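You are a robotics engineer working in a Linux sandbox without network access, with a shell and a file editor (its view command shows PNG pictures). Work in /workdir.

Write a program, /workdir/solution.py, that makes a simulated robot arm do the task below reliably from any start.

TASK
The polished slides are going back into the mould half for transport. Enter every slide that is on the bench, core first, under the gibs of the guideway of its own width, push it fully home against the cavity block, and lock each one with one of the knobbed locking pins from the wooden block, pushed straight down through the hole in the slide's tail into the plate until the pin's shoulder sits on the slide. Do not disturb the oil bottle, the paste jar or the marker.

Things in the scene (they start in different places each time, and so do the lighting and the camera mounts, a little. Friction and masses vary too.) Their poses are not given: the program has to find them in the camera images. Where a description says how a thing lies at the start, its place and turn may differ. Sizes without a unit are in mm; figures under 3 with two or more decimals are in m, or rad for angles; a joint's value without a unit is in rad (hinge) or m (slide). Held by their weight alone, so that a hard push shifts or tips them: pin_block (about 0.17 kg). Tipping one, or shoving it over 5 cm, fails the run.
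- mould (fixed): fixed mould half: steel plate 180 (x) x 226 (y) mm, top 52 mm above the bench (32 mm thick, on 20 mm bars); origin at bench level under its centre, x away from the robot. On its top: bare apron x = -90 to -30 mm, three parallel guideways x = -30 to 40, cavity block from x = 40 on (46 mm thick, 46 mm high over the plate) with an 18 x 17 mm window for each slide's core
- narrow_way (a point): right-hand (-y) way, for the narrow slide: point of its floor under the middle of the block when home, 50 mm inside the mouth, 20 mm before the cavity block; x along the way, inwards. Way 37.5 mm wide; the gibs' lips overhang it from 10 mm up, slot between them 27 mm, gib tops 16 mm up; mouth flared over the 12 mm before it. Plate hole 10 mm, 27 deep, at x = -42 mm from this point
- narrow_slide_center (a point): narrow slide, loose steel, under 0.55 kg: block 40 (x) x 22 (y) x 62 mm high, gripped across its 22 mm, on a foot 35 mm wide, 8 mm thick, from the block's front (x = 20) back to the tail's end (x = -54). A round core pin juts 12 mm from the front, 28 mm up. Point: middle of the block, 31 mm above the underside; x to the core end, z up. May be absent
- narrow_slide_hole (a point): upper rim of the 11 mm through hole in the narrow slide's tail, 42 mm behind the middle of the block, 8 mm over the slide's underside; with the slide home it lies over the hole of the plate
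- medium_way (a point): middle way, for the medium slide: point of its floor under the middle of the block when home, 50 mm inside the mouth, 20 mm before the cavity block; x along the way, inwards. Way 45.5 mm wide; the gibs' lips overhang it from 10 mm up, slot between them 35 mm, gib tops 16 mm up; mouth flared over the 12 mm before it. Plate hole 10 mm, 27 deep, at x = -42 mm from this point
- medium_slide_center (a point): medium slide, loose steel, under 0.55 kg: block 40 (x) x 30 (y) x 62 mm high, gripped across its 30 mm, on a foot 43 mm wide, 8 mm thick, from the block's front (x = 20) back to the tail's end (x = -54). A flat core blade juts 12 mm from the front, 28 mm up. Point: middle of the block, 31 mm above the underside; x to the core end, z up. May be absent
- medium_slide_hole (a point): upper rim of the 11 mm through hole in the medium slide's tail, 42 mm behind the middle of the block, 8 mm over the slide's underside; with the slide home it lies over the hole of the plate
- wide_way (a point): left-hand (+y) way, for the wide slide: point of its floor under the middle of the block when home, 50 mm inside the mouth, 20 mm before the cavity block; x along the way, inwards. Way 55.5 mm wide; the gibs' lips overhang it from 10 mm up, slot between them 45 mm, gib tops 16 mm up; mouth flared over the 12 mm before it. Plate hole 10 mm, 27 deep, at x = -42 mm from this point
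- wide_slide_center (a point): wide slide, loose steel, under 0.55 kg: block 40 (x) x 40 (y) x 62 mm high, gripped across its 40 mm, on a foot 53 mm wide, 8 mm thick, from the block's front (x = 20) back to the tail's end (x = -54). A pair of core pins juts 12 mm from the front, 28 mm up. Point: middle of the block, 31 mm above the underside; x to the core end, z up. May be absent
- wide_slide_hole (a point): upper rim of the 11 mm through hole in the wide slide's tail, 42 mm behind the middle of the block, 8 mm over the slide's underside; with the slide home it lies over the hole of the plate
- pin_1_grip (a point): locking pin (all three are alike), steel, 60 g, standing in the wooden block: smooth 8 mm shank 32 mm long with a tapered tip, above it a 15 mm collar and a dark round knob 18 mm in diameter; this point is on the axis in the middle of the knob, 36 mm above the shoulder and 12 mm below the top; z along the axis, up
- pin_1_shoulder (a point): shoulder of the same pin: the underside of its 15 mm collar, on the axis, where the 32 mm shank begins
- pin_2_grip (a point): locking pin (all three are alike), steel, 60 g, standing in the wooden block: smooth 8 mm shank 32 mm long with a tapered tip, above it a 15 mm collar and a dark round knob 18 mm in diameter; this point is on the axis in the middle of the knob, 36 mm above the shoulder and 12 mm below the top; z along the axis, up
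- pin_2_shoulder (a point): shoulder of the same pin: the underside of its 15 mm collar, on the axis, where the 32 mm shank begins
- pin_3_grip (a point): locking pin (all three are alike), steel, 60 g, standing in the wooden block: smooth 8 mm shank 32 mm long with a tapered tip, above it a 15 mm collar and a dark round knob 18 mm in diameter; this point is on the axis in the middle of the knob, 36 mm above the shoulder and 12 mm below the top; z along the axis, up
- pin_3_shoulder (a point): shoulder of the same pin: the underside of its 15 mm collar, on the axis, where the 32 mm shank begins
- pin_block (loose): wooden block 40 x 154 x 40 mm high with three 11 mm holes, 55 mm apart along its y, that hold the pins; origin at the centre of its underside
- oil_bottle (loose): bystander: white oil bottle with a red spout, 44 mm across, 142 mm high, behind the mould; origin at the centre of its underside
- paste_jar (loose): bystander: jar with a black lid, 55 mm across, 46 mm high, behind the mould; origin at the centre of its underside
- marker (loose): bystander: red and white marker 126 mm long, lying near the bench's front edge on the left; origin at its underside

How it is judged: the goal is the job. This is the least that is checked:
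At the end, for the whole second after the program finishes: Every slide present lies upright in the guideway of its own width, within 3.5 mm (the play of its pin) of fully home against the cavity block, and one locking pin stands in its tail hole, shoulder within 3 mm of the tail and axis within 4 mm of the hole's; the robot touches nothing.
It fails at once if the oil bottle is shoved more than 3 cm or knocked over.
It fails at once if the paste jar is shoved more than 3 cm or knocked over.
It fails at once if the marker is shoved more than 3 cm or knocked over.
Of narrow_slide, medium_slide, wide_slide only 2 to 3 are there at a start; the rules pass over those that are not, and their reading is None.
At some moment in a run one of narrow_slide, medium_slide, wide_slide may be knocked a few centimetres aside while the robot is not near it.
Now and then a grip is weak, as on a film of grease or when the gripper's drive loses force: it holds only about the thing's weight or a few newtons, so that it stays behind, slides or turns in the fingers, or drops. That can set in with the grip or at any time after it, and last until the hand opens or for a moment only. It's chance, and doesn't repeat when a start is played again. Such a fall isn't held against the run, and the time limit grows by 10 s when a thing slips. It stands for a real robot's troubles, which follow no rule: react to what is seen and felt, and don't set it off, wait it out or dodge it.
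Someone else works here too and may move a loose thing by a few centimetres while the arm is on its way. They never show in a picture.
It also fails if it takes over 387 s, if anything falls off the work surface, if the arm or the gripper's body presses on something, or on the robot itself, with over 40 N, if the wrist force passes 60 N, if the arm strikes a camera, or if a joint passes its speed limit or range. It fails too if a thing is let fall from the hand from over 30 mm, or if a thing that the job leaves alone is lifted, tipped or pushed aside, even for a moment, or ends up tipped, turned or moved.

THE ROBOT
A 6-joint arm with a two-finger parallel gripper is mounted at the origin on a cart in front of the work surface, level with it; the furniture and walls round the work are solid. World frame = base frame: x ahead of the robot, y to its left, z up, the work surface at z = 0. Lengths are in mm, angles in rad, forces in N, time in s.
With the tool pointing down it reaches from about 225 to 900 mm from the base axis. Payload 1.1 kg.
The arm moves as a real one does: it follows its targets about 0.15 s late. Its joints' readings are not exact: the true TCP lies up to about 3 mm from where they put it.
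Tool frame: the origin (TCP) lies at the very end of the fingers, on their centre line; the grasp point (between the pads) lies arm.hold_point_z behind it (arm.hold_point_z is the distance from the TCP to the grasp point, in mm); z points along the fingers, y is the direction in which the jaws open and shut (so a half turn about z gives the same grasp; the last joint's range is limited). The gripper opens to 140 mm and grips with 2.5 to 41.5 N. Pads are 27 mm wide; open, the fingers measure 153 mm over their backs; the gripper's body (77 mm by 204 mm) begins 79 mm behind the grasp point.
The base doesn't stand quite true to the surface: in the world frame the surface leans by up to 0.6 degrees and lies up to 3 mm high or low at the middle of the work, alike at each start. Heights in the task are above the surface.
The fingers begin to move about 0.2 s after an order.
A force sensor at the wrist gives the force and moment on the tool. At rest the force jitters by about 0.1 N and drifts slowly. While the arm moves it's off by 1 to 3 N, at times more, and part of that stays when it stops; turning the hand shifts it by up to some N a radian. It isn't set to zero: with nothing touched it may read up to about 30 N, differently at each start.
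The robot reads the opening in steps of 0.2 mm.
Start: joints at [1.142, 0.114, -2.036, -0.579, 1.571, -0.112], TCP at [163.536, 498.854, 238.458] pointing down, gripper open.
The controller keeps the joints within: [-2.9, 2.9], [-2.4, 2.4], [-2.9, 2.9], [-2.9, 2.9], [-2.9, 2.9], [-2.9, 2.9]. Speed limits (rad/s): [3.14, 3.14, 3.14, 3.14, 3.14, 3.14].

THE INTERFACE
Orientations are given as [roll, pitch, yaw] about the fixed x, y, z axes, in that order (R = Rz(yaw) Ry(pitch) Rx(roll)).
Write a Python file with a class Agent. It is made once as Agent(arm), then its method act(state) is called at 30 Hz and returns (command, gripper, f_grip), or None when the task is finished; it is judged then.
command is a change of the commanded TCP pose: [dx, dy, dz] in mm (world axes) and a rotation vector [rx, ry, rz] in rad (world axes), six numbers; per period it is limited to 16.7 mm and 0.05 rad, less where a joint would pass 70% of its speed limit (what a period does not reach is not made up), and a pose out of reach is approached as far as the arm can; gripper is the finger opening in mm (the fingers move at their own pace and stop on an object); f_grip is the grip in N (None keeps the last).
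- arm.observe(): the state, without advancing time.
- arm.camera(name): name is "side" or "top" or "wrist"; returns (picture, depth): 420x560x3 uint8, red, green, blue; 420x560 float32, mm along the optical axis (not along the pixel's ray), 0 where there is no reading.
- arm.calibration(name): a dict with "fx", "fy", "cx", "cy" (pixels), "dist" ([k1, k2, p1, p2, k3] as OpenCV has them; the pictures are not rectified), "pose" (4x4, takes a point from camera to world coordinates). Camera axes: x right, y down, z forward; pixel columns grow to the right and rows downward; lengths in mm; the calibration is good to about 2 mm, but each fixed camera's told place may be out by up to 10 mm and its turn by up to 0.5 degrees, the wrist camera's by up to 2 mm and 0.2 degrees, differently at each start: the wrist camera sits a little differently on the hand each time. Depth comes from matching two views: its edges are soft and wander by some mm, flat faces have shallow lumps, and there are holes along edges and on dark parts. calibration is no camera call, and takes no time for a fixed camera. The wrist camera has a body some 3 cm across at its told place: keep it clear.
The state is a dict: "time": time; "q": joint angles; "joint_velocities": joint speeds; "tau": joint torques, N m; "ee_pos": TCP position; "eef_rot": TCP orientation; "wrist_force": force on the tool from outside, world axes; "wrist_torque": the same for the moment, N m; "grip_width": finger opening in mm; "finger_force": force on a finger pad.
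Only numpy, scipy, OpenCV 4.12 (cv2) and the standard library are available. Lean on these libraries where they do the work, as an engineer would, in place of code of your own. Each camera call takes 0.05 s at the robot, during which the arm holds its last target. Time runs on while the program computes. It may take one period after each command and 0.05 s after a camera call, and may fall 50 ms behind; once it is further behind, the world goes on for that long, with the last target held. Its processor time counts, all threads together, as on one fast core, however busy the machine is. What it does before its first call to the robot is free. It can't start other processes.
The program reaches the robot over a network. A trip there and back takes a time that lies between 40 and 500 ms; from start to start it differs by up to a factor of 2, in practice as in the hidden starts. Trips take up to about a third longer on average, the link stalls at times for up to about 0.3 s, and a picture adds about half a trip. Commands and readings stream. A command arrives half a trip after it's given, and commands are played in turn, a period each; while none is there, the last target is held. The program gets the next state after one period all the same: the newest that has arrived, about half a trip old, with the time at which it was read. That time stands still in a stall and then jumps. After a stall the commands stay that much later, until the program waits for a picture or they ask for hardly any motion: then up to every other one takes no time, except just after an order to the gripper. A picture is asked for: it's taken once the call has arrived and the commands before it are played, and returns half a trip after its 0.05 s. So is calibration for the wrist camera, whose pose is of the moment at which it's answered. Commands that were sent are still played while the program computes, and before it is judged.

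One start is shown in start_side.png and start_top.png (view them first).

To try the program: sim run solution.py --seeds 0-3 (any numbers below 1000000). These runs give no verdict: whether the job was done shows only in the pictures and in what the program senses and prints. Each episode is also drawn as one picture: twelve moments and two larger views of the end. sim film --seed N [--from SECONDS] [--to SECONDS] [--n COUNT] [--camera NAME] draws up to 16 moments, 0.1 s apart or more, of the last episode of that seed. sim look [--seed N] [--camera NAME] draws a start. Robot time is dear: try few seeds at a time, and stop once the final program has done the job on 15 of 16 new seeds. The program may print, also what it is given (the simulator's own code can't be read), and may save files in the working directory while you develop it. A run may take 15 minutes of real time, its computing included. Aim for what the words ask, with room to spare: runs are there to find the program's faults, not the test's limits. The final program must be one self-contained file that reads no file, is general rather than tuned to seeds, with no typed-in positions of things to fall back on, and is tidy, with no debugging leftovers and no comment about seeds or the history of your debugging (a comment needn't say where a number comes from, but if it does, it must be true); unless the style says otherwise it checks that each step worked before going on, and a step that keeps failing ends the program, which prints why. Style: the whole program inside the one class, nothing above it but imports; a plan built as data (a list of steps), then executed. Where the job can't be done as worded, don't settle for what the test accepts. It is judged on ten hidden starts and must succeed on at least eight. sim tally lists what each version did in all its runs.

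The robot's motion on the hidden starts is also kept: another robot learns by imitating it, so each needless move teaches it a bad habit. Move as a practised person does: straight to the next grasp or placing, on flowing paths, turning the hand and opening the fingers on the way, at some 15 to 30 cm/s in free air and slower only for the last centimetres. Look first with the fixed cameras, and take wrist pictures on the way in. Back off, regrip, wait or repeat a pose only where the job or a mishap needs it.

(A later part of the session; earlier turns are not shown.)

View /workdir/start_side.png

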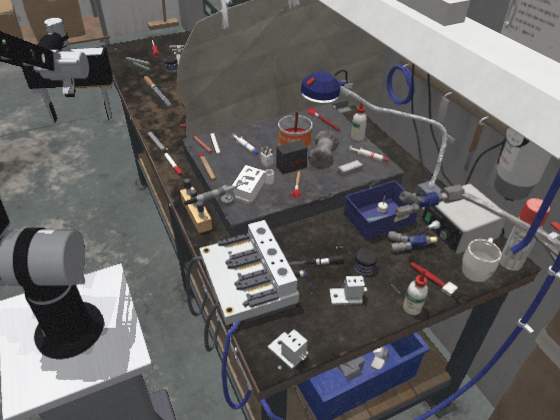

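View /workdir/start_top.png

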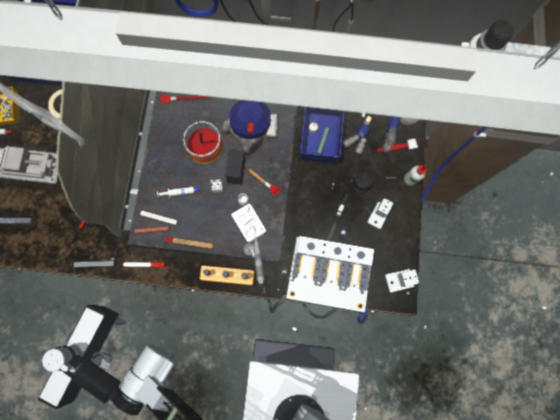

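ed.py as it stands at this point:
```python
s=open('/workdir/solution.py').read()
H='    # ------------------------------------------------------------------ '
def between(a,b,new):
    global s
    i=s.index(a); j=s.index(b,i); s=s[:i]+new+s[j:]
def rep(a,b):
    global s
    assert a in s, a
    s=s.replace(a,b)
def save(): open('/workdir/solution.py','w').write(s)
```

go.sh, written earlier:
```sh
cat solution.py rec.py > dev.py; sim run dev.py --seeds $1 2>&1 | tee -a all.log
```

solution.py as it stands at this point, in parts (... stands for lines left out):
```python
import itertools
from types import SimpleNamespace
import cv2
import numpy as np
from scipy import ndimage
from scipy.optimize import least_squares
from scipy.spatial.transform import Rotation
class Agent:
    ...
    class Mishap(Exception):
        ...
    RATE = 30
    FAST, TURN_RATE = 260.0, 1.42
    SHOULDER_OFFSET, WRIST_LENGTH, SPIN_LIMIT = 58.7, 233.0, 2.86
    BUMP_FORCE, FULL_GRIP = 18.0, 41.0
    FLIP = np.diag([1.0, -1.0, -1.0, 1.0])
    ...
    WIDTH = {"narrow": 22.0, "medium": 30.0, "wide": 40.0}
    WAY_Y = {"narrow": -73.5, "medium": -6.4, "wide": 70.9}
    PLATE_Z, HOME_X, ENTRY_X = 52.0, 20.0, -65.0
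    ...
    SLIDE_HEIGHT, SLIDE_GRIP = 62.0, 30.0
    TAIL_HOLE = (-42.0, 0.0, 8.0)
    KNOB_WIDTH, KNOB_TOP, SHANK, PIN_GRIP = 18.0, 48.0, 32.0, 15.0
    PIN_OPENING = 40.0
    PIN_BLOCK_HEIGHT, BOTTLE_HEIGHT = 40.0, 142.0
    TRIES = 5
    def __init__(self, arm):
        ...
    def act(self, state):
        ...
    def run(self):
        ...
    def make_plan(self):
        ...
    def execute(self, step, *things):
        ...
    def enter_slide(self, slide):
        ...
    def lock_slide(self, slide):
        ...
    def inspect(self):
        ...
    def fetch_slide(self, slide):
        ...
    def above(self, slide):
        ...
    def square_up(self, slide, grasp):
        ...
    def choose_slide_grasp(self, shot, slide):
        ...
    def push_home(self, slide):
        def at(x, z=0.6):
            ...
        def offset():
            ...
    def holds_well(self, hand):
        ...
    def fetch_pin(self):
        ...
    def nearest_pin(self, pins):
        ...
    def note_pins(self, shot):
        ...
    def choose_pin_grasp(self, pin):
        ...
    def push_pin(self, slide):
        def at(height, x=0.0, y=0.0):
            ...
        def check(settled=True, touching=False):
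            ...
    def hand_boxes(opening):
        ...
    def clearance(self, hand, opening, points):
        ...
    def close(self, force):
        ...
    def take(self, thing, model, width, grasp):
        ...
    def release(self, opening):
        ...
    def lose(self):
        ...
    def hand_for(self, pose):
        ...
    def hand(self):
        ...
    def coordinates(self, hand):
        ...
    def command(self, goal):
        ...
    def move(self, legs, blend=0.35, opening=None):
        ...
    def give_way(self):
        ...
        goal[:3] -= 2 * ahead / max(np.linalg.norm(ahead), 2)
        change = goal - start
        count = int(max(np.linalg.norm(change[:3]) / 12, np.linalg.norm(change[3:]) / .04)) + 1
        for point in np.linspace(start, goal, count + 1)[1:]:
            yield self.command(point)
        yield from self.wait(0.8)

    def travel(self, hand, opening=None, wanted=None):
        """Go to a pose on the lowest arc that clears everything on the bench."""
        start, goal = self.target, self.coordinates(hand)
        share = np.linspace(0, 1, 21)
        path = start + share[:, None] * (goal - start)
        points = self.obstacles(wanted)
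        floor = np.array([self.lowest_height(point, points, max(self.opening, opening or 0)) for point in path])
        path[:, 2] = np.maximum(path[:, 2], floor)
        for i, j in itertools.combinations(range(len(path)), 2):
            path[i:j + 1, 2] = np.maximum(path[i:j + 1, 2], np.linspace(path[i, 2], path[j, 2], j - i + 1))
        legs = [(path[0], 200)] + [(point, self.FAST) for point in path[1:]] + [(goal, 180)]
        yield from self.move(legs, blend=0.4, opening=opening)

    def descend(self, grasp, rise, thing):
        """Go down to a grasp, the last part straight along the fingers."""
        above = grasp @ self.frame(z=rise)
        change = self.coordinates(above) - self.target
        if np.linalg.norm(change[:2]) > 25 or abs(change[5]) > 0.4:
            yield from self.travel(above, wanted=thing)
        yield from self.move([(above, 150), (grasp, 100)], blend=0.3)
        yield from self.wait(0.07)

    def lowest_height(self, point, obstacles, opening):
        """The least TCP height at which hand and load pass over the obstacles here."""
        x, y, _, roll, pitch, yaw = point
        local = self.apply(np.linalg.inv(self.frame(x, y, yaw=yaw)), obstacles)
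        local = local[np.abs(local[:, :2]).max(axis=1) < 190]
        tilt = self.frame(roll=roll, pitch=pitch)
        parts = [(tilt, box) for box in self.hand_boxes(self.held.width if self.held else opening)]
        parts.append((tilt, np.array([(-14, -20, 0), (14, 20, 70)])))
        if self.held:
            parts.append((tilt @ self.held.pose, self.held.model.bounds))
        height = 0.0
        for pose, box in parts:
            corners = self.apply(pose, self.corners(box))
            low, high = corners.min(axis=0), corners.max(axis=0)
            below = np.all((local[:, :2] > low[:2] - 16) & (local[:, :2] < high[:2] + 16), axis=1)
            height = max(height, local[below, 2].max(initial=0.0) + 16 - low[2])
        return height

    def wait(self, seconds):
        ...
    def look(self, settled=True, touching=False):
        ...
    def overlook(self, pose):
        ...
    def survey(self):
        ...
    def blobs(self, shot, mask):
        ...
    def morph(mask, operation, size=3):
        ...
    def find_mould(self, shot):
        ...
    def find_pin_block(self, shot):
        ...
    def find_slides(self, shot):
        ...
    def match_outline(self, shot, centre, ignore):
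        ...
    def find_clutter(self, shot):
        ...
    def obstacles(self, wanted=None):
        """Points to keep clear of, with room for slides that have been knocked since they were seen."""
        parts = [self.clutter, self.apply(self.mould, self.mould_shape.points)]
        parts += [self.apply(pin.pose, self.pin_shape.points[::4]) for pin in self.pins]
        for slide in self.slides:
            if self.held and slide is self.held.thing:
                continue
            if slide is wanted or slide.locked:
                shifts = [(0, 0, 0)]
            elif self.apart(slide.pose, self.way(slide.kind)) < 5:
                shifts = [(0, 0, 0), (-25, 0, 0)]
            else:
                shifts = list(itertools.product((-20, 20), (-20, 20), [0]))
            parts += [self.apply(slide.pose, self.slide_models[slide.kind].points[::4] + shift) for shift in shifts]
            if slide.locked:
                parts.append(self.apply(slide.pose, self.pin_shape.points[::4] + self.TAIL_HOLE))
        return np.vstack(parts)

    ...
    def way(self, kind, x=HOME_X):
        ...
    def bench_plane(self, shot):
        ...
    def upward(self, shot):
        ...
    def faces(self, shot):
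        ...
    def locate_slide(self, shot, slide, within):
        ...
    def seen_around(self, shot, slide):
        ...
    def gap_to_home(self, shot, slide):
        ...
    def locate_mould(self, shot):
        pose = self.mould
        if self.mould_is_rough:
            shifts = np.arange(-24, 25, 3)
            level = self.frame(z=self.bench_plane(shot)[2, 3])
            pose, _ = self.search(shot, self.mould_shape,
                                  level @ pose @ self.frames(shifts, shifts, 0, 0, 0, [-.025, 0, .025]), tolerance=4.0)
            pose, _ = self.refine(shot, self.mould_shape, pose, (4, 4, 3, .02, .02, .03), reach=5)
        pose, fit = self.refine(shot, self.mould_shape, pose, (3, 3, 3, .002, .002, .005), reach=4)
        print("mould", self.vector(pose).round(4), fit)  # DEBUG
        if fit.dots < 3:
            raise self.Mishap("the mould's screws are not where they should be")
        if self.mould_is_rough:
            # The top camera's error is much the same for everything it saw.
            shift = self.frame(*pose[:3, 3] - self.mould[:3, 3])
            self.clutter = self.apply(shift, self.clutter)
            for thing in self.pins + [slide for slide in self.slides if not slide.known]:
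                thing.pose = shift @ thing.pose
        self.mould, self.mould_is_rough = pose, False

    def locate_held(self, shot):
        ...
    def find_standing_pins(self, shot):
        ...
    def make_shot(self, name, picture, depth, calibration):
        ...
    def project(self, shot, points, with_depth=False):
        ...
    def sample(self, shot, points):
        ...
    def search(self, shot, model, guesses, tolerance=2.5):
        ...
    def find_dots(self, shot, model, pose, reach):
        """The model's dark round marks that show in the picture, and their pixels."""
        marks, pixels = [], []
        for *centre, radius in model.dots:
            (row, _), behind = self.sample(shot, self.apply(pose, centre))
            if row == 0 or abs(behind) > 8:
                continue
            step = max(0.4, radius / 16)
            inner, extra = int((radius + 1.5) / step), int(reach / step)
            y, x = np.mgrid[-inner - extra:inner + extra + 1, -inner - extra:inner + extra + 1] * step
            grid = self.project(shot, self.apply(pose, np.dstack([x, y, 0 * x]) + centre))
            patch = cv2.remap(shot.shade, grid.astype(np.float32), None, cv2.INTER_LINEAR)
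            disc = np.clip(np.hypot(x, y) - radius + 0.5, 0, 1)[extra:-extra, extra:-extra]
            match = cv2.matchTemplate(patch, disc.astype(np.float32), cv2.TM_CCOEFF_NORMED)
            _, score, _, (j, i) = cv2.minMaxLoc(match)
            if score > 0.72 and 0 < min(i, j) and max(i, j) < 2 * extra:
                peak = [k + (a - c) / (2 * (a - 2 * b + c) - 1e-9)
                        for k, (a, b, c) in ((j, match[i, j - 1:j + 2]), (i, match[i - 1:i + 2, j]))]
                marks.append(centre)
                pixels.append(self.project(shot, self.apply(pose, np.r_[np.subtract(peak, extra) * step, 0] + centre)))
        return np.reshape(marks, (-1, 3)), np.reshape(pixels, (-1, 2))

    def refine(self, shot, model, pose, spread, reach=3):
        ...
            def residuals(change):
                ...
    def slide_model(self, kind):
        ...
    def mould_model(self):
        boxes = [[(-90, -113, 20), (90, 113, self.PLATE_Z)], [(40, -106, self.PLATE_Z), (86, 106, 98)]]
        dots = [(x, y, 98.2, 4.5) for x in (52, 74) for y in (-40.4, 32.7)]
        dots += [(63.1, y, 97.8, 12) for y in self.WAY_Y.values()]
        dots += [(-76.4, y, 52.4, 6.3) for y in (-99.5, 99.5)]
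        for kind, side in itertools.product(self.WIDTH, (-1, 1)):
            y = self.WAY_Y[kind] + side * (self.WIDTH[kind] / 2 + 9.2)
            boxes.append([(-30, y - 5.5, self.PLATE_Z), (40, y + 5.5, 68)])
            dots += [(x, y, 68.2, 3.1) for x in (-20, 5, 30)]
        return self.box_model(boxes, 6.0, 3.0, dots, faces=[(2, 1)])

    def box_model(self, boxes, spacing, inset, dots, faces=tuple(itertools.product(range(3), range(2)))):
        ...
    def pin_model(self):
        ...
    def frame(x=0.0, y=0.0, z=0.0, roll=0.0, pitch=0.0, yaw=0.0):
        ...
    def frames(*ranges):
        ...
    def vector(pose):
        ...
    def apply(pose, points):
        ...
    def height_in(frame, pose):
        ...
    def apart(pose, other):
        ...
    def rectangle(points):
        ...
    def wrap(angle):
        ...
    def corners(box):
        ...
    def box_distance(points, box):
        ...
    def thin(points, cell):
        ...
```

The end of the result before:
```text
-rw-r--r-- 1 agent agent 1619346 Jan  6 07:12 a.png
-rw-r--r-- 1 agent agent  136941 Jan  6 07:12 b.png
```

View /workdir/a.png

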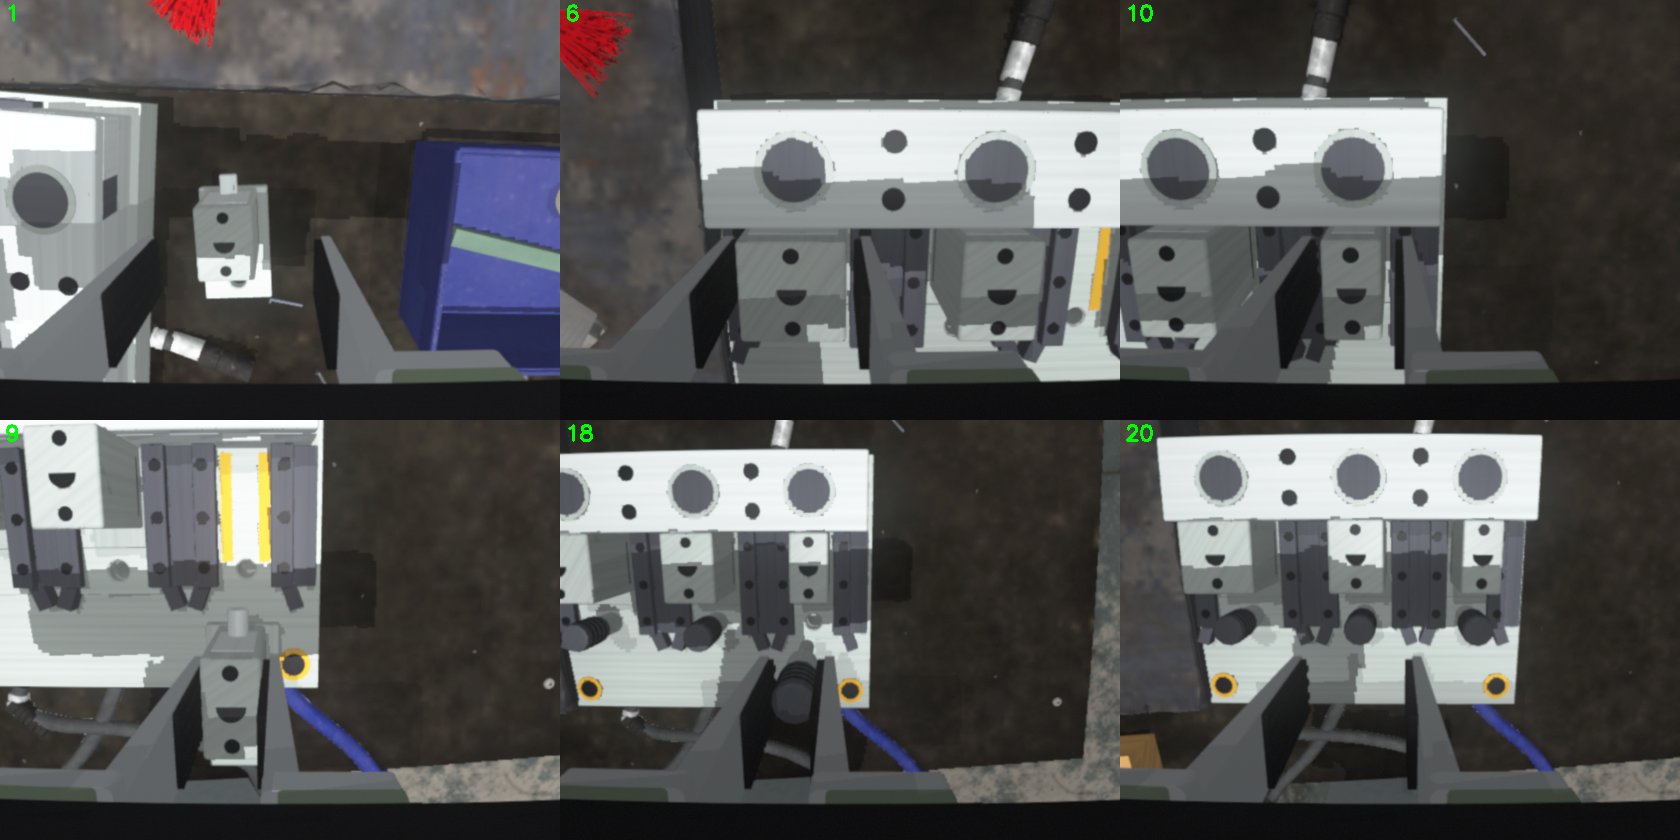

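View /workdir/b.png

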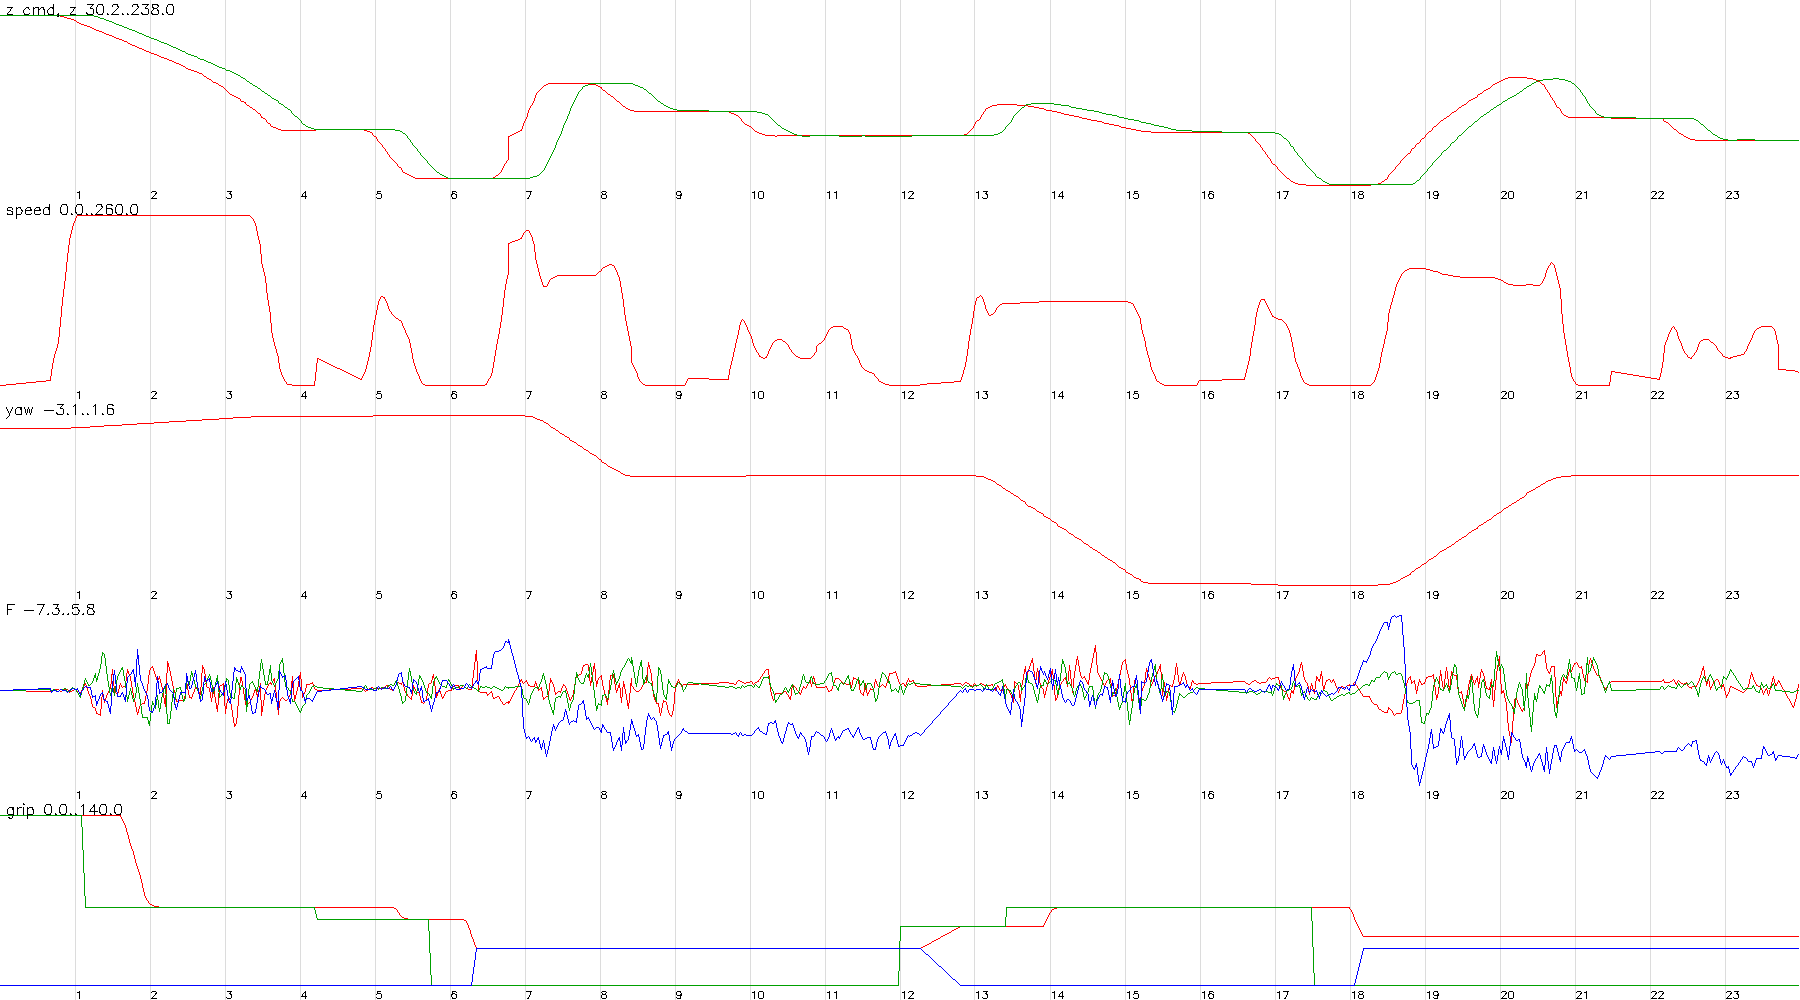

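```bash
cd /workdir; python3 - <<'E'
from ed import *
rep('''        dots += [(63.1, y, 97.8, 12) for y in self.WAY_Y.values()]
''','')
rep('''            step = max(0.4, radius / 16)
''','')
rep("        marks, pixels = [], []\n","        marks, pixels, step = [], [], 0.4\n")
rep("if fit.dots < 3:","if fit.dots < (6 if self.mould_is_rough else 2):")
between('    def descend','    def lowest_height','''    def descend(self, grasp, rise, thing):
        """Go down to a grasp, the last part straight along the fingers."""
        yield from self.travel(grasp @ self.frame(z=rise), wanted=thing, then=[(grasp, 105)])
        yield from self.wait(0.07)

''')
rep('''    def travel(self, hand, opening=None, wanted=None):
        """Go to a pose on the lowest arc that clears everything on the bench."""''','''    def travel(self, hand, opening=None, wanted=None, then=()):
        """Go to a pose, or as low above it as is safe, on the lowest arc that clears everything."""''')
rep("[(point, self.FAST) for point in path[1:]] + [(goal, 180)]","[(point, self.FAST) for point in path[1:]] + list(then)")
rep('''        parts += [self.apply(pin.pose, self.pin_shape.points[::4]) for pin in self.pins]
''','''        drawn = [self.held.thing] if self.held and self.held.model is self.pin_shape else []
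        parts += [self.apply(pin.pose, self.pin_shape.points[::4]) for pin in self.pins + drawn]
''')
save()
E
cat > hook1.py <<'E'

_B2=Agent
class Agent(_B2):
    n=0; weak=False; m=0
    def push_home(s,slide):
        s.n+=1
        if s.n==1:
            s.HOME_X=-8.
            try: yield from super().push_home(slide)
            except s.Mishap as e: print('HOOK',e)
            s.HOME_X=20.
            slide.pose=s.way(slide.kind)
            return
        if s.n==2: s.grip=2.5; print('HOOK weak at lift'); yield from s.wait(.4)
        if s.n==3: s.weak=True
        yield from super().push_home(slide)
    def locate_held(s,shot):
        super().locate_held(shot)
        if s.weak: s.weak=False; s.t0=s.state['time']+1.3
    t0=1e9
    def act(s,st):
        if st['time']>s.t0: s.t0=1e9; s.grip=2.5; print('HOOK weak in way')
        return super().act(st)
E
cat solution.py rec.py hook1.py > dev1.py
(sim run dev1.py --seeds 14,17 > h1.log 2>&1 &) ; bash go.sh 2,24 | grep -v mould; sleep 45; grep -v mould h1.log
```

```text
seed 2: ran (74.92 s, 1.72 s of it while the program computed)
  peaks (forces smoothed over 0.04 s; joint_speed as a share of its limit): {'wrist_N': 5.47, 'joint_speed': 0.6}; upsets: ['narrow_slide was moved 19 mm at 16.4 s', 'wide_slide knocked at 53.2 s']
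  printed:
    d/s219590928.pk
    [0] 0.0 [1] 4.7 [(0.22, 'narrow'), (0.22, 'narrow'), (0.59, 'narrow'), (0.68, 'medium')] slide medium [ 7.312  0.6   -3.954 -0.006  0.001  0.022] namespace(dots=2)
    grasp 30.7 closed 30.0 29.848 29.98967170715332
    score 0.51 held [ -0.   0. -34.  -0.   0.  -0.] [  0.529   0.169 -33.657  -0.001   0.002   0.001] namespace(dots=2)
    gap medium [ 0.344 -0.272  0.003 -0.    -0.     0.003] 0.66 namespace(dots=2)
    [4] 18.1 [(-0.16, 'wide'), (-0.06, 'wide'), (-0.02, 'wide'), (0.67, 'wide')] slide wide [-3.366 -1.806 -1.004 -0.004 -0.007  0.029] namespace(dots=2)
    grasp 41.4 closed 40.0 39.852 29.986323416233063
    score 0.51 held [  0.      0.221 -34.     -0.      0.      0.   ] [  0.144   0.147 -34.09   -0.001   0.001  -0.001] namespace(dots=2)
    gap wide [ 0.213  0.151 -0.299 -0.     0.     0.001] 0.52 namespace(dots=2)
    [7] 28.8 [(-0.08, 'narrow'), (0.48, 'narrow'), (0.49, 'narrow'), (0.7, 'narrow')] slide narrow [-8.014 22.749 -0.792 -0.004  0.007  0.003] namespace(dots=2)
    grasp 59.8 closed 22.0 21.812 29.999351799488068
    score 0.49 held [ -0.      0.208 -34.      0.      0.      0.   ] [ -0.202   0.21  -34.14   -0.     -0.004  -0.001] namespace(dots=2)
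    gap narrow [ 0.309 -0.163 -0.154 -0.    -0.     0.003] 0.54 namespace(dots=2)
    [10] 39.4 knob [380.1 302.6  36.6] 16.1 16.3 0.85
    knob [384.  248.5  36.6] 14.9 15.6 0.86
    knob [387.7 194.7  36.2] 15.0 16.1 0.67
    knob [416.4  78.8   0.8] 17.0 20.3 0.46
    closed 18.0 17.548000000000002 14.997931122779846
    score 0.63 held [  0.      0.226 -29.      0.      0.      0.   ] [ -0.928   0.226 -28.772   0.     -0.003   0.   ] namespace(dots=0)
    gap medium [ 0.224 -0.259 -0.102 -0.001 -0.     0.004] 0.69 namespace(dots=2)
    score 0.63 held [ -0.928   0.226 -28.772   0.     -0.003   0.   ] [ -1.06    0.225 -28.727   0.      0.002   0.   ] namespace(dots=0)
    gap medium [ 0.08  -0.207 -0.131 -0.     0.001  0.   ] 0.69 namespace(dots=2)
    [13] 51.9 knob [486.2 187.4  13.8] 14.4 17.8 0.56
    knob [382.4 250.3  36.3] 15.5 16.8 0.77
    knob [377.9 305.1  36.4] 12.8 16.4 0.63
    closed 18.0 17.548000000000002 14.992960095405579
    score 0.6 held [ -0.      0.226 -29.      0.      0.      0.   ] [  0.271   0.226 -28.42    0.     -0.003   0.   ] namespace(dots=0)
    gap wide [-11.159   0.626  -0.126   0.001   0.      0.017] 0.63 namespace(dots=2)
    score 0.62 held [  0.271   0.226 -28.42    0.     -0.003   0.   ] [  0.175   0.225 -28.645   0.      0.002   0.   ] namespace(dots=0)
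    gap wide [-0.857  0.859 -0.097  0.001  0.     0.006] 0.66 namespace(dots=2)
    score 0.57 held [  0.175   0.225 -28.645   0.      0.002   0.   ] [  0.021   0.225 -28.653   0.      0.006   0.   ] namespace(dots=0)
    gap wide [-0.137  0.738 -0.061  0.     0.     0.009] 0.67 namespace(dots=2)
    score 0.64 held [  0.021   0.225 -28.653   0.      0.006   0.   ] [  0.149   0.225 -28.429   0.      0.003   0.   ] namespace(dots=0)
    gap wide [ 0.108  0.73  -0.201 -0.     0.001  0.003] 0.55 namespace(dots=2)
    [18] 64.1 knob [378.1 304.1  36.4] 15.3 16.4 0.74
    closed 18.0 17.548000000000002 14.996404498815536
    score 0.57 held [  0.      0.226 -29.      0.      0.      0.   ] [  0.181   0.225 -28.555   0.      0.002   0.   ] namespace(dots=0)
    gap narrow [ 0.012 -0.114 -0.177 -0.001 -0.     0.   ] 0.65 namespace(dots=2)
    score 0.63 held [  0.181   0.225 -28.555   0.      0.002   0.   ] [  0.282   0.225 -28.813   0.      0.004   0.   ] namespace(dots=0)
    gap narrow [ 0.085 -0.131  0.031 -0.001 -0.    -0.   ] 0.65 namespace(dots=2)
    knob [473.2  44.8  56.8] 14.1 16.8 0.64
    knob [463.6 -31.8  56.2] 15.0 15.0 0.74
    knob [456.  -98.   55.8] 15.2 15.7 0.67
    gap narrow [-0.011 -0.05  -0.163  0.     0.001 -0.002] 0.67 namespace(dots=2)
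    gap medium [ 0.234 -0.232  0.028 -0.001  0.001 -0.   ] 0.75 namespace(dots=2)
    gap wide [ 0.141  0.587 -0.116 -0.002  0.001  0.003] 0.61 namespace(dots=2)
    All slides are home and locked.
seed 24: ran (71.27 s, 2.07 s of it while the program computed)
  peaks (forces smoothed over 0.04 s; joint_speed as a share of its limit): {'wrist_N': 5.46, 'joint_speed': 0.58}; upsets: ['narrow_slide was moved 35 mm at 8.1 s', 'medium_slide knocked at 35.7 s']
  printed:
    d/s219590808.pk
    [0] 0.0 [1] 4.6 [(0.46, 'medium'), (0.49, 'medium'), (0.55, 'narrow'), (0.73, 'medium')] slide medium [13.061  1.456 -4.192  0.008  0.005 -0.025] namespace(dots=2)
    grasp 31.4 closed 30.0 30.012 29.81359452009201
    score 0.45 held [  0.   0. -34.  -0.   0.   0.] [ -0.53    1.995 -33.748  -0.002   0.001   0.013] namespace(dots=2)
    gap medium [ 0.177 -0.124  0.051 -0.001  0.001  0.001] 0.64 namespace(dots=2)
    [4] 15.3 [(0.14, 'narrow'), (0.24, 'narrow'), (0.27, 'narrow'), (0.69, 'narrow')] slide narrow [ 21.743 -26.155  -1.356   0.003   0.008  -0.015] namespace(dots=2)
    [5] 16.7 [(-0.14, 'narrow'), (0.5, 'narrow'), (0.51, 'narrow'), (0.72, 'narrow')] slide narrow [-0.345  0.204  0.085  0.001 -0.    -0.001] namespace(dots=2)
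    grasp inf closed 22.0 21.812 29.98335689306259
    score 0.45 held [  0.      2.079 -34.      0.      0.      0.   ] [  0.265   2.162 -34.282   0.001  -0.005   0.   ] namespace(dots=2)
    gap narrow [-0.094  0.271 -0.308  0.    -0.    -0.002] 0.52 namespace(dots=2)
    [8] 26.3 [(-0.02, 'wide'), (0.38, 'wide'), (0.39, 'wide'), (0.69, 'wide')] slide wide [-2.881  0.758 -1.195  0.007 -0.006  0.072] namespace(dots=2)
    grasp 62.5 closed 40.0 39.852 29.98792201280594
    score 0.52 held [ -0.     2.13 -34.     0.     0.     0.  ] [  0.194   2.057 -33.718  -0.001  -0.001   0.002] namespace(dots=2)
    gap wide [ 0.075  0.197 -0.056  0.     0.    -0.001] 0.59 namespace(dots=2)
    [11] 36.8 knob [419.4  66.2   7.7] 13.2 15.4 0.41
    knob [391.6 231.8  36.2] 15.3 15.5 0.7
    knob [391.3 286.   36.4] 13.4 15.3 0.36
    [12] 38.4 knob [440.8 167.5  94.5] 15.1 17.5 0.7
    knob [391.8 178.2  35.8] 15.0 15.7 0.9
    knob [376.4 172.  -12.2] 12.3 16.3 0.42
    knob [391.8 232.4  35.9] 16.0 16.2 0.8
    knob [391.5 287.4  36.2] 15.6 16.2 0.79
    closed 18.0 17.548000000000002 14.999936521053314
    score 0.61 held [  0.      2.099 -29.      0.      0.      0.   ] [  0.131   2.099 -28.718  -0.     -0.011  -0.   ] namespace(dots=0)
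    gap medium [ 0.284 -1.183 -0.128 -0.    -0.    -0.001] 0.63 namespace(dots=2)
    score 0.63 held [  0.131   2.099 -28.718  -0.     -0.011  -0.   ] [  0.257   2.098 -28.794   0.     -0.012   0.   ] namespace(dots=0)
    gap medium [ 0.276 -1.133 -0.115 -0.     0.    -0.001] 0.59 namespace(dots=2)
    [15] 48.1 knob [389.3 289.8  37. ] 15.2 15.7 0.69
    knob [390.3 180.3  36.1] 15.5 15.8 0.66
    closed 18.0 17.548000000000002 14.983003735542297
    score 0.24 slipped 0.56 held [ -0.      2.099 -29.      0.      0.      0.   ] [  4.626   2.098 -29.21    0.     -0.016   0.   ] namespace(dots=0)
    gap narrow [ 0.114 -0.003 -0.13  -0.001  0.    -0.001] 0.65 namespace(dots=2)
    score 0.56 held [  4.626   2.098 -29.21    0.     -0.016   0.   ] [  5.075   2.098 -29.233   0.     -0.027   0.   ] namespace(dots=0)
    gap narrow [ 0.169  0.037 -0.207  0.     0.     0.   ] 0.65 namespace(dots=2)
    [18] 60.8 knob [390.3 289.7  36.1] 15.7 16.0 0.76
    closed 18.0 17.548000000000002 14.992232769727707
    score 0.56 held [  0.      2.099 -29.      0.      0.      0.   ] [ -0.153   2.098 -28.593   0.     -0.004   0.   ] namespace(dots=0)
    gap wide [ 0.097  0.229 -0.087 -0.     0.001 -0.002] 0.64 namespace(dots=2)
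    score 0.61 held [ -0.153   2.098 -28.593   0.     -0.004   0.   ] [ -0.13    2.098 -28.601   0.     -0.005   0.   ] namespace(dots=0)
    gap wide [ 0.095  0.262 -0.212 -0.     0.    -0.001] 0.63 namespace(dots=2)
    knob [426.4 -28.5  55.8] 15.4 15.4 0.73
    knob [425.9 -95.1  55.3] 15.4 16.2 0.74
    knob [425.7  47.8  56.5] 15.3 16.3 0.64
    gap narrow [ 0.095  0.039 -0.293  0.    -0.    -0.   ] 0.66 namespace(dots=2)
    gap medium [ 0.281 -1.216 -0.157 -0.     0.    -0.001] 0.7 namespace(dots=2)
    gap wide [ 0.052  0.125 -0.061 -0.     0.001  0.008] 0.7 namespace(dots=2)
    All slides are home and locked.
seed 2 drawn, picture: /workdir/pics/film_38_2.png
seed 24 drawn, picture: /workdir/pics/film_38_24.png
2 run
seed 14: ran (61.71 s, 1.68 s of it while the program computed)
  peaks (forces smoothed over 0.04 s; joint_speed as a share of its limit): {'wrist_N': 6.84, 'joint_speed': 0.53}; upsets: ['wide_slide knocked at 47.5 s']
  printed:
    d/s219590664.pk
    [0] 0.0 [1] 4.9 [(0.09, 'narrow'), (0.12, 'medium'), (0.12, 'medium'), (0.69, 'narrow')] slide narrow [ 1.108 -6.724 -3.012  0.009 -0.001  0.026] namespace(dots=2)
    grasp 42.9 closed 22.0 21.812 29.990728497505188
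    score 0.47 held [  0.   0. -34.   0.   0.  -0.] [ -0.246   0.344 -33.82    0.001  -0.001  -0.012] namespace(dots=2)
    gap narrow [-27.731  -0.476  -0.038  -0.     -0.      0.001] 0.54 namespace(dots=2)
    HOOK the slide stopped 28 mm short of home
    [4] 15.2 [(0.39, 'wide'), (0.4, 'wide'), (0.49, 'medium'), (0.68, 'wide')] slide wide [-1.263  2.32  -0.65   0.01  -0.001  0.031] namespace(dots=2)
    grasp 25.9 closed 40.0 39.852 29.99509871006012
    HOOK weak at lift
    At 18 s, enter_slide: it slipped out of the fingers
    [5] 19.9 [(0.08, 'wide'), (0.08, 'wide'), (0.09, 'wide'), (0.66, 'wide')] slide wide [  7.1    -0.39  -30.628  -0.001  -0.004   0.001] namespace(dots=2)
    [6] 21.8 [(-0.19, 'wide'), (-0.12, 'wide'), (-0.09, 'wide'), (0.68, 'wide')] slide wide [-0.254 -0.073 -0.691  0.001  0.002  0.001] namespace(dots=2)
    grasp 26.1 closed 40.0 39.852 29.99304860830307
    score 0.49 held [  0.      0.306 -34.     -0.      0.      0.   ] [  0.327   0.106 -33.423  -0.003  -0.003   0.002] namespace(dots=2)
    HOOK weak in way
    gap wide [ 0.201  0.079 -0.106 -0.001  0.    -0.01 ] 0.55 namespace(dots=2)
    [9] 32.7 knob [389.8 225.4  37. ] 14.9 17.0 0.72
    knob [387.  280.4  37.2] 14.9 16.9 0.78
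    closed 18.0 17.548000000000002 14.995250254869461
    score 0.58 held [ -0.      0.251 -29.      0.      0.      0.   ] [  0.084   0.251 -28.908   0.     -0.001   0.   ] namespace(dots=0)
    gap narrow [-27.906  -0.302  -0.253  -0.      0.     -0.001] 0.51 namespace(dots=1)
    score 0.55 held [  0.084   0.251 -28.908   0.     -0.001   0.   ] [  0.004   0.25  -28.932   0.     -0.002   0.   ] namespace(dots=0)
    gap narrow [-0.637 -0.688 -0.116  0.     0.    -0.024] 0.61 namespace(dots=2)
    score 0.61 held [  0.004   0.25  -28.932   0.     -0.002   0.   ] [  0.307   0.25  -28.894   0.     -0.009  -0.   ] namespace(dots=0)
    gap narrow [-0.423 -0.689 -0.081 -0.     0.001 -0.023] 0.55 namespace(dots=2)
    [13] 47.3 knob [384.3 334.6  37.4] 15.4 16.2 0.64
    knob [386.8 280.1  37.1] 14.9 17.3 0.71
    closed 18.0 17.548000000000002 14.997288286685944
    score 0.61 held [  0.      0.251 -29.      0.      0.      0.   ] [ -0.285   0.251 -28.768   0.     -0.001  -0.   ] namespace(dots=0)
    gap wide [-8.189  1.041 -0.265  0.     0.001 -0.005] 0.66 namespace(dots=2)
    score 0.56 held [ -0.285   0.251 -28.768   0.     -0.001  -0.   ] [ -0.551   0.25  -28.857   0.      0.002  -0.   ] namespace(dots=0)
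    gap wide [-1.551  0.46   0.01  -0.001 -0.001  0.021] 0.69 namespace(dots=2)
    score 0.58 held [ -0.551   0.25  -28.857   0.      0.002  -0.   ] [ -0.78    0.25  -28.778   0.      0.013  -0.   ] namespace(dots=0)
    gap wide [-0.269  0.583 -0.081 -0.    -0.     0.018] 0.66 namespace(dots=2)
    score 0.61 held [ -0.78    0.25  -28.778   0.      0.013  -0.   ] [ -0.276   0.249 -28.819   0.     -0.     -0.   ] namespace(dots=0)
    gap wide [-0.203  0.545 -0.075 -0.     0.     0.019] 0.57 namespace(dots=2)
    knob [467.9 -40.7  17.6] 14.2 21.1 0.51
    knob [ 481.6 -212.1   55.8] 15.3 15.9 0.73
    knob [467.1 -70.3  57. ] 14.4 16.6 0.74
    gap narrow [-0.576 -0.63  -0.076  0.     0.001 -0.023] 0.64 namespace(dots=2)
    gap wide [-0.214  0.39  -0.029 -0.002  0.001  0.016] 0.64 namespace(dots=2)
    All slides are home and locked.
seed 17: ran (63.95 s, 1.59 s of it while the program computed)
  peaks (forces smoothed over 0.04 s; joint_speed as a share of its limit): {'wrist_N': 5.71, 'joint_speed': 0.63}; upsets: ['wide_slide knocked at 42.6 s']
  printed:
    d/s219590631.pk
    [0] 0.0 [1] 5.3 [(0.44, 'medium'), (0.45, 'medium'), (0.61, 'narrow'), (0.75, 'medium')] slide medium [-6.247  9.923 -4.238 -0.007  0.007  0.039] namespace(dots=2)
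    grasp 56.4 closed 30.0 29.848 29.998654425144196
    score 0.51 held [  0.  -0. -34.  -0.   0.   0.] [ -0.159   0.808 -34.013  -0.001   0.001  -0.002] namespace(dots=2)
    gap medium [-27.241  -0.172   0.012  -0.001   0.      0.001] 0.69 namespace(dots=2)
    HOOK the slide stopped 27 mm short of home
    [4] 17.5 [(-0.0, 'narrow'), (0.1, 'narrow'), (0.1, 'narrow'), (0.69, 'wide')] slide wide [ 1.841  0.97  -0.961 -0.007  0.005 -0.016] namespace(dots=2)
    grasp 29.9 closed 40.0 39.852 29.9964040517807
    HOOK weak at lift
    score 0.48 held [  0.      0.838 -34.     -0.      0.      0.   ] [  3.845   0.894 -35.657   0.001  -0.077  -0.003] namespace(dots=2)
    gap wide [ 0.256 -0.293 -0.073 -0.    -0.001  0.   ] 0.47 namespace(dots=2)
    [7] 29.2 knob [439.2 166.9  96.2] 15.5 18.2 0.6
    knob [385.5 216.1  37.6] 15.2 16.4 0.77
    knob [384.  271.1  37.8] 16.0 16.3 0.68
    closed 18.0 17.548000000000002 14.999991059303284
    score 0.62 held [  0.      0.844 -29.      0.      0.      0.   ] [ -0.169   0.843 -28.805   0.     -0.004  -0.   ] namespace(dots=0)
    gap medium [-27.372  -0.116   0.013  -0.      0.001  -0.001] 0.69 namespace(dots=2)
    score 0.61 held [ -0.169   0.843 -28.805   0.     -0.004  -0.   ] [ -0.45    0.843 -28.529   0.     -0.001  -0.   ] namespace(dots=0)
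    gap medium [-0.935 -0.275 -0.198 -0.001 -0.001 -0.008] 0.71 namespace(dots=2)
    score 0.66 held [ -0.45    0.843 -28.529   0.     -0.001  -0.   ] [ -0.385   0.843 -28.664   0.      0.001   0.   ] namespace(dots=0)
    gap medium [-0.078 -0.273 -0.082 -0.    -0.    -0.01 ] 0.72 namespace(dots=2)
    score 0.64 held [ -0.385   0.843 -28.664   0.      0.001   0.   ] [ -0.195   0.843 -28.632   0.     -0.007  -0.   ] namespace(dots=0)
    gap medium [ 0.173 -0.264 -0.015 -0.     0.    -0.009] 0.67 namespace(dots=2)
    [12] 43.8 knob [383.8 271.9  37.8] 16.2 16.6 0.78
    closed 18.0 17.548000000000002 14.999101907014847
    At 46 s, lock_slide: it slipped out of the fingers
    [13] 48.1 knob [383.1 271.1  37.8] 16.3 16.4 0.8
    closed 18.0 17.548000000000002 15.001093000173569
    score 0.64 held [ -0.      0.844 -29.      0.      0.      0.   ] [  0.258   0.844 -28.861  -0.     -0.003  -0.   ] namespace(dots=0)
    gap wide [-50.91   -0.88   -0.114  -0.     -0.     -0.01 ] 0.43 namespace(dots=1)
    score 0.59 held [  0.258   0.844 -28.861  -0.     -0.003  -0.   ] [ -0.085   0.843 -28.838   0.      0.003  -0.   ] namespace(dots=0)
    gap wide [-1.376 -0.182 -0.074 -0.     0.    -0.002] 0.65 namespace(dots=2)
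    score 0.61 held [ -0.085   0.843 -28.838   0.      0.003  -0.   ] [ -0.098   0.843 -28.817   0.      0.007  -0.   ] namespace(dots=0)
    gap wide [ 0.268 -0.159  0.036 -0.001 -0.    -0.002] 0.66 namespace(dots=2)
    score 0.62 held [ -0.098   0.843 -28.817   0.      0.007  -0.   ] [  0.119   0.842 -28.741   0.      0.002  -0.   ] namespace(dots=0)
    gap wide [ 0.351 -0.133 -0.017 -0.001 -0.    -0.001] 0.6 namespace(dots=2)
    knob [423.4 -60.9  57.2] 15.2 15.5 0.72
    knob [425.8  15.5  57.7] 15.2 15.5 0.65
    gap medium [ 0.149 -0.32  -0.045 -0.001  0.002 -0.007] 0.68 namespace(dots=2)
    gap wide [ 0.434 -0.294 -0.088 -0.003  0.    -0.003] 0.71 namespace(dots=2)
    All slides are home and locked.
seed 14 drawn, picture: /workdir/pics/film_39_14.png
seed 17 drawn, picture: /workdir/pics/film_39_17.png
2 run
```

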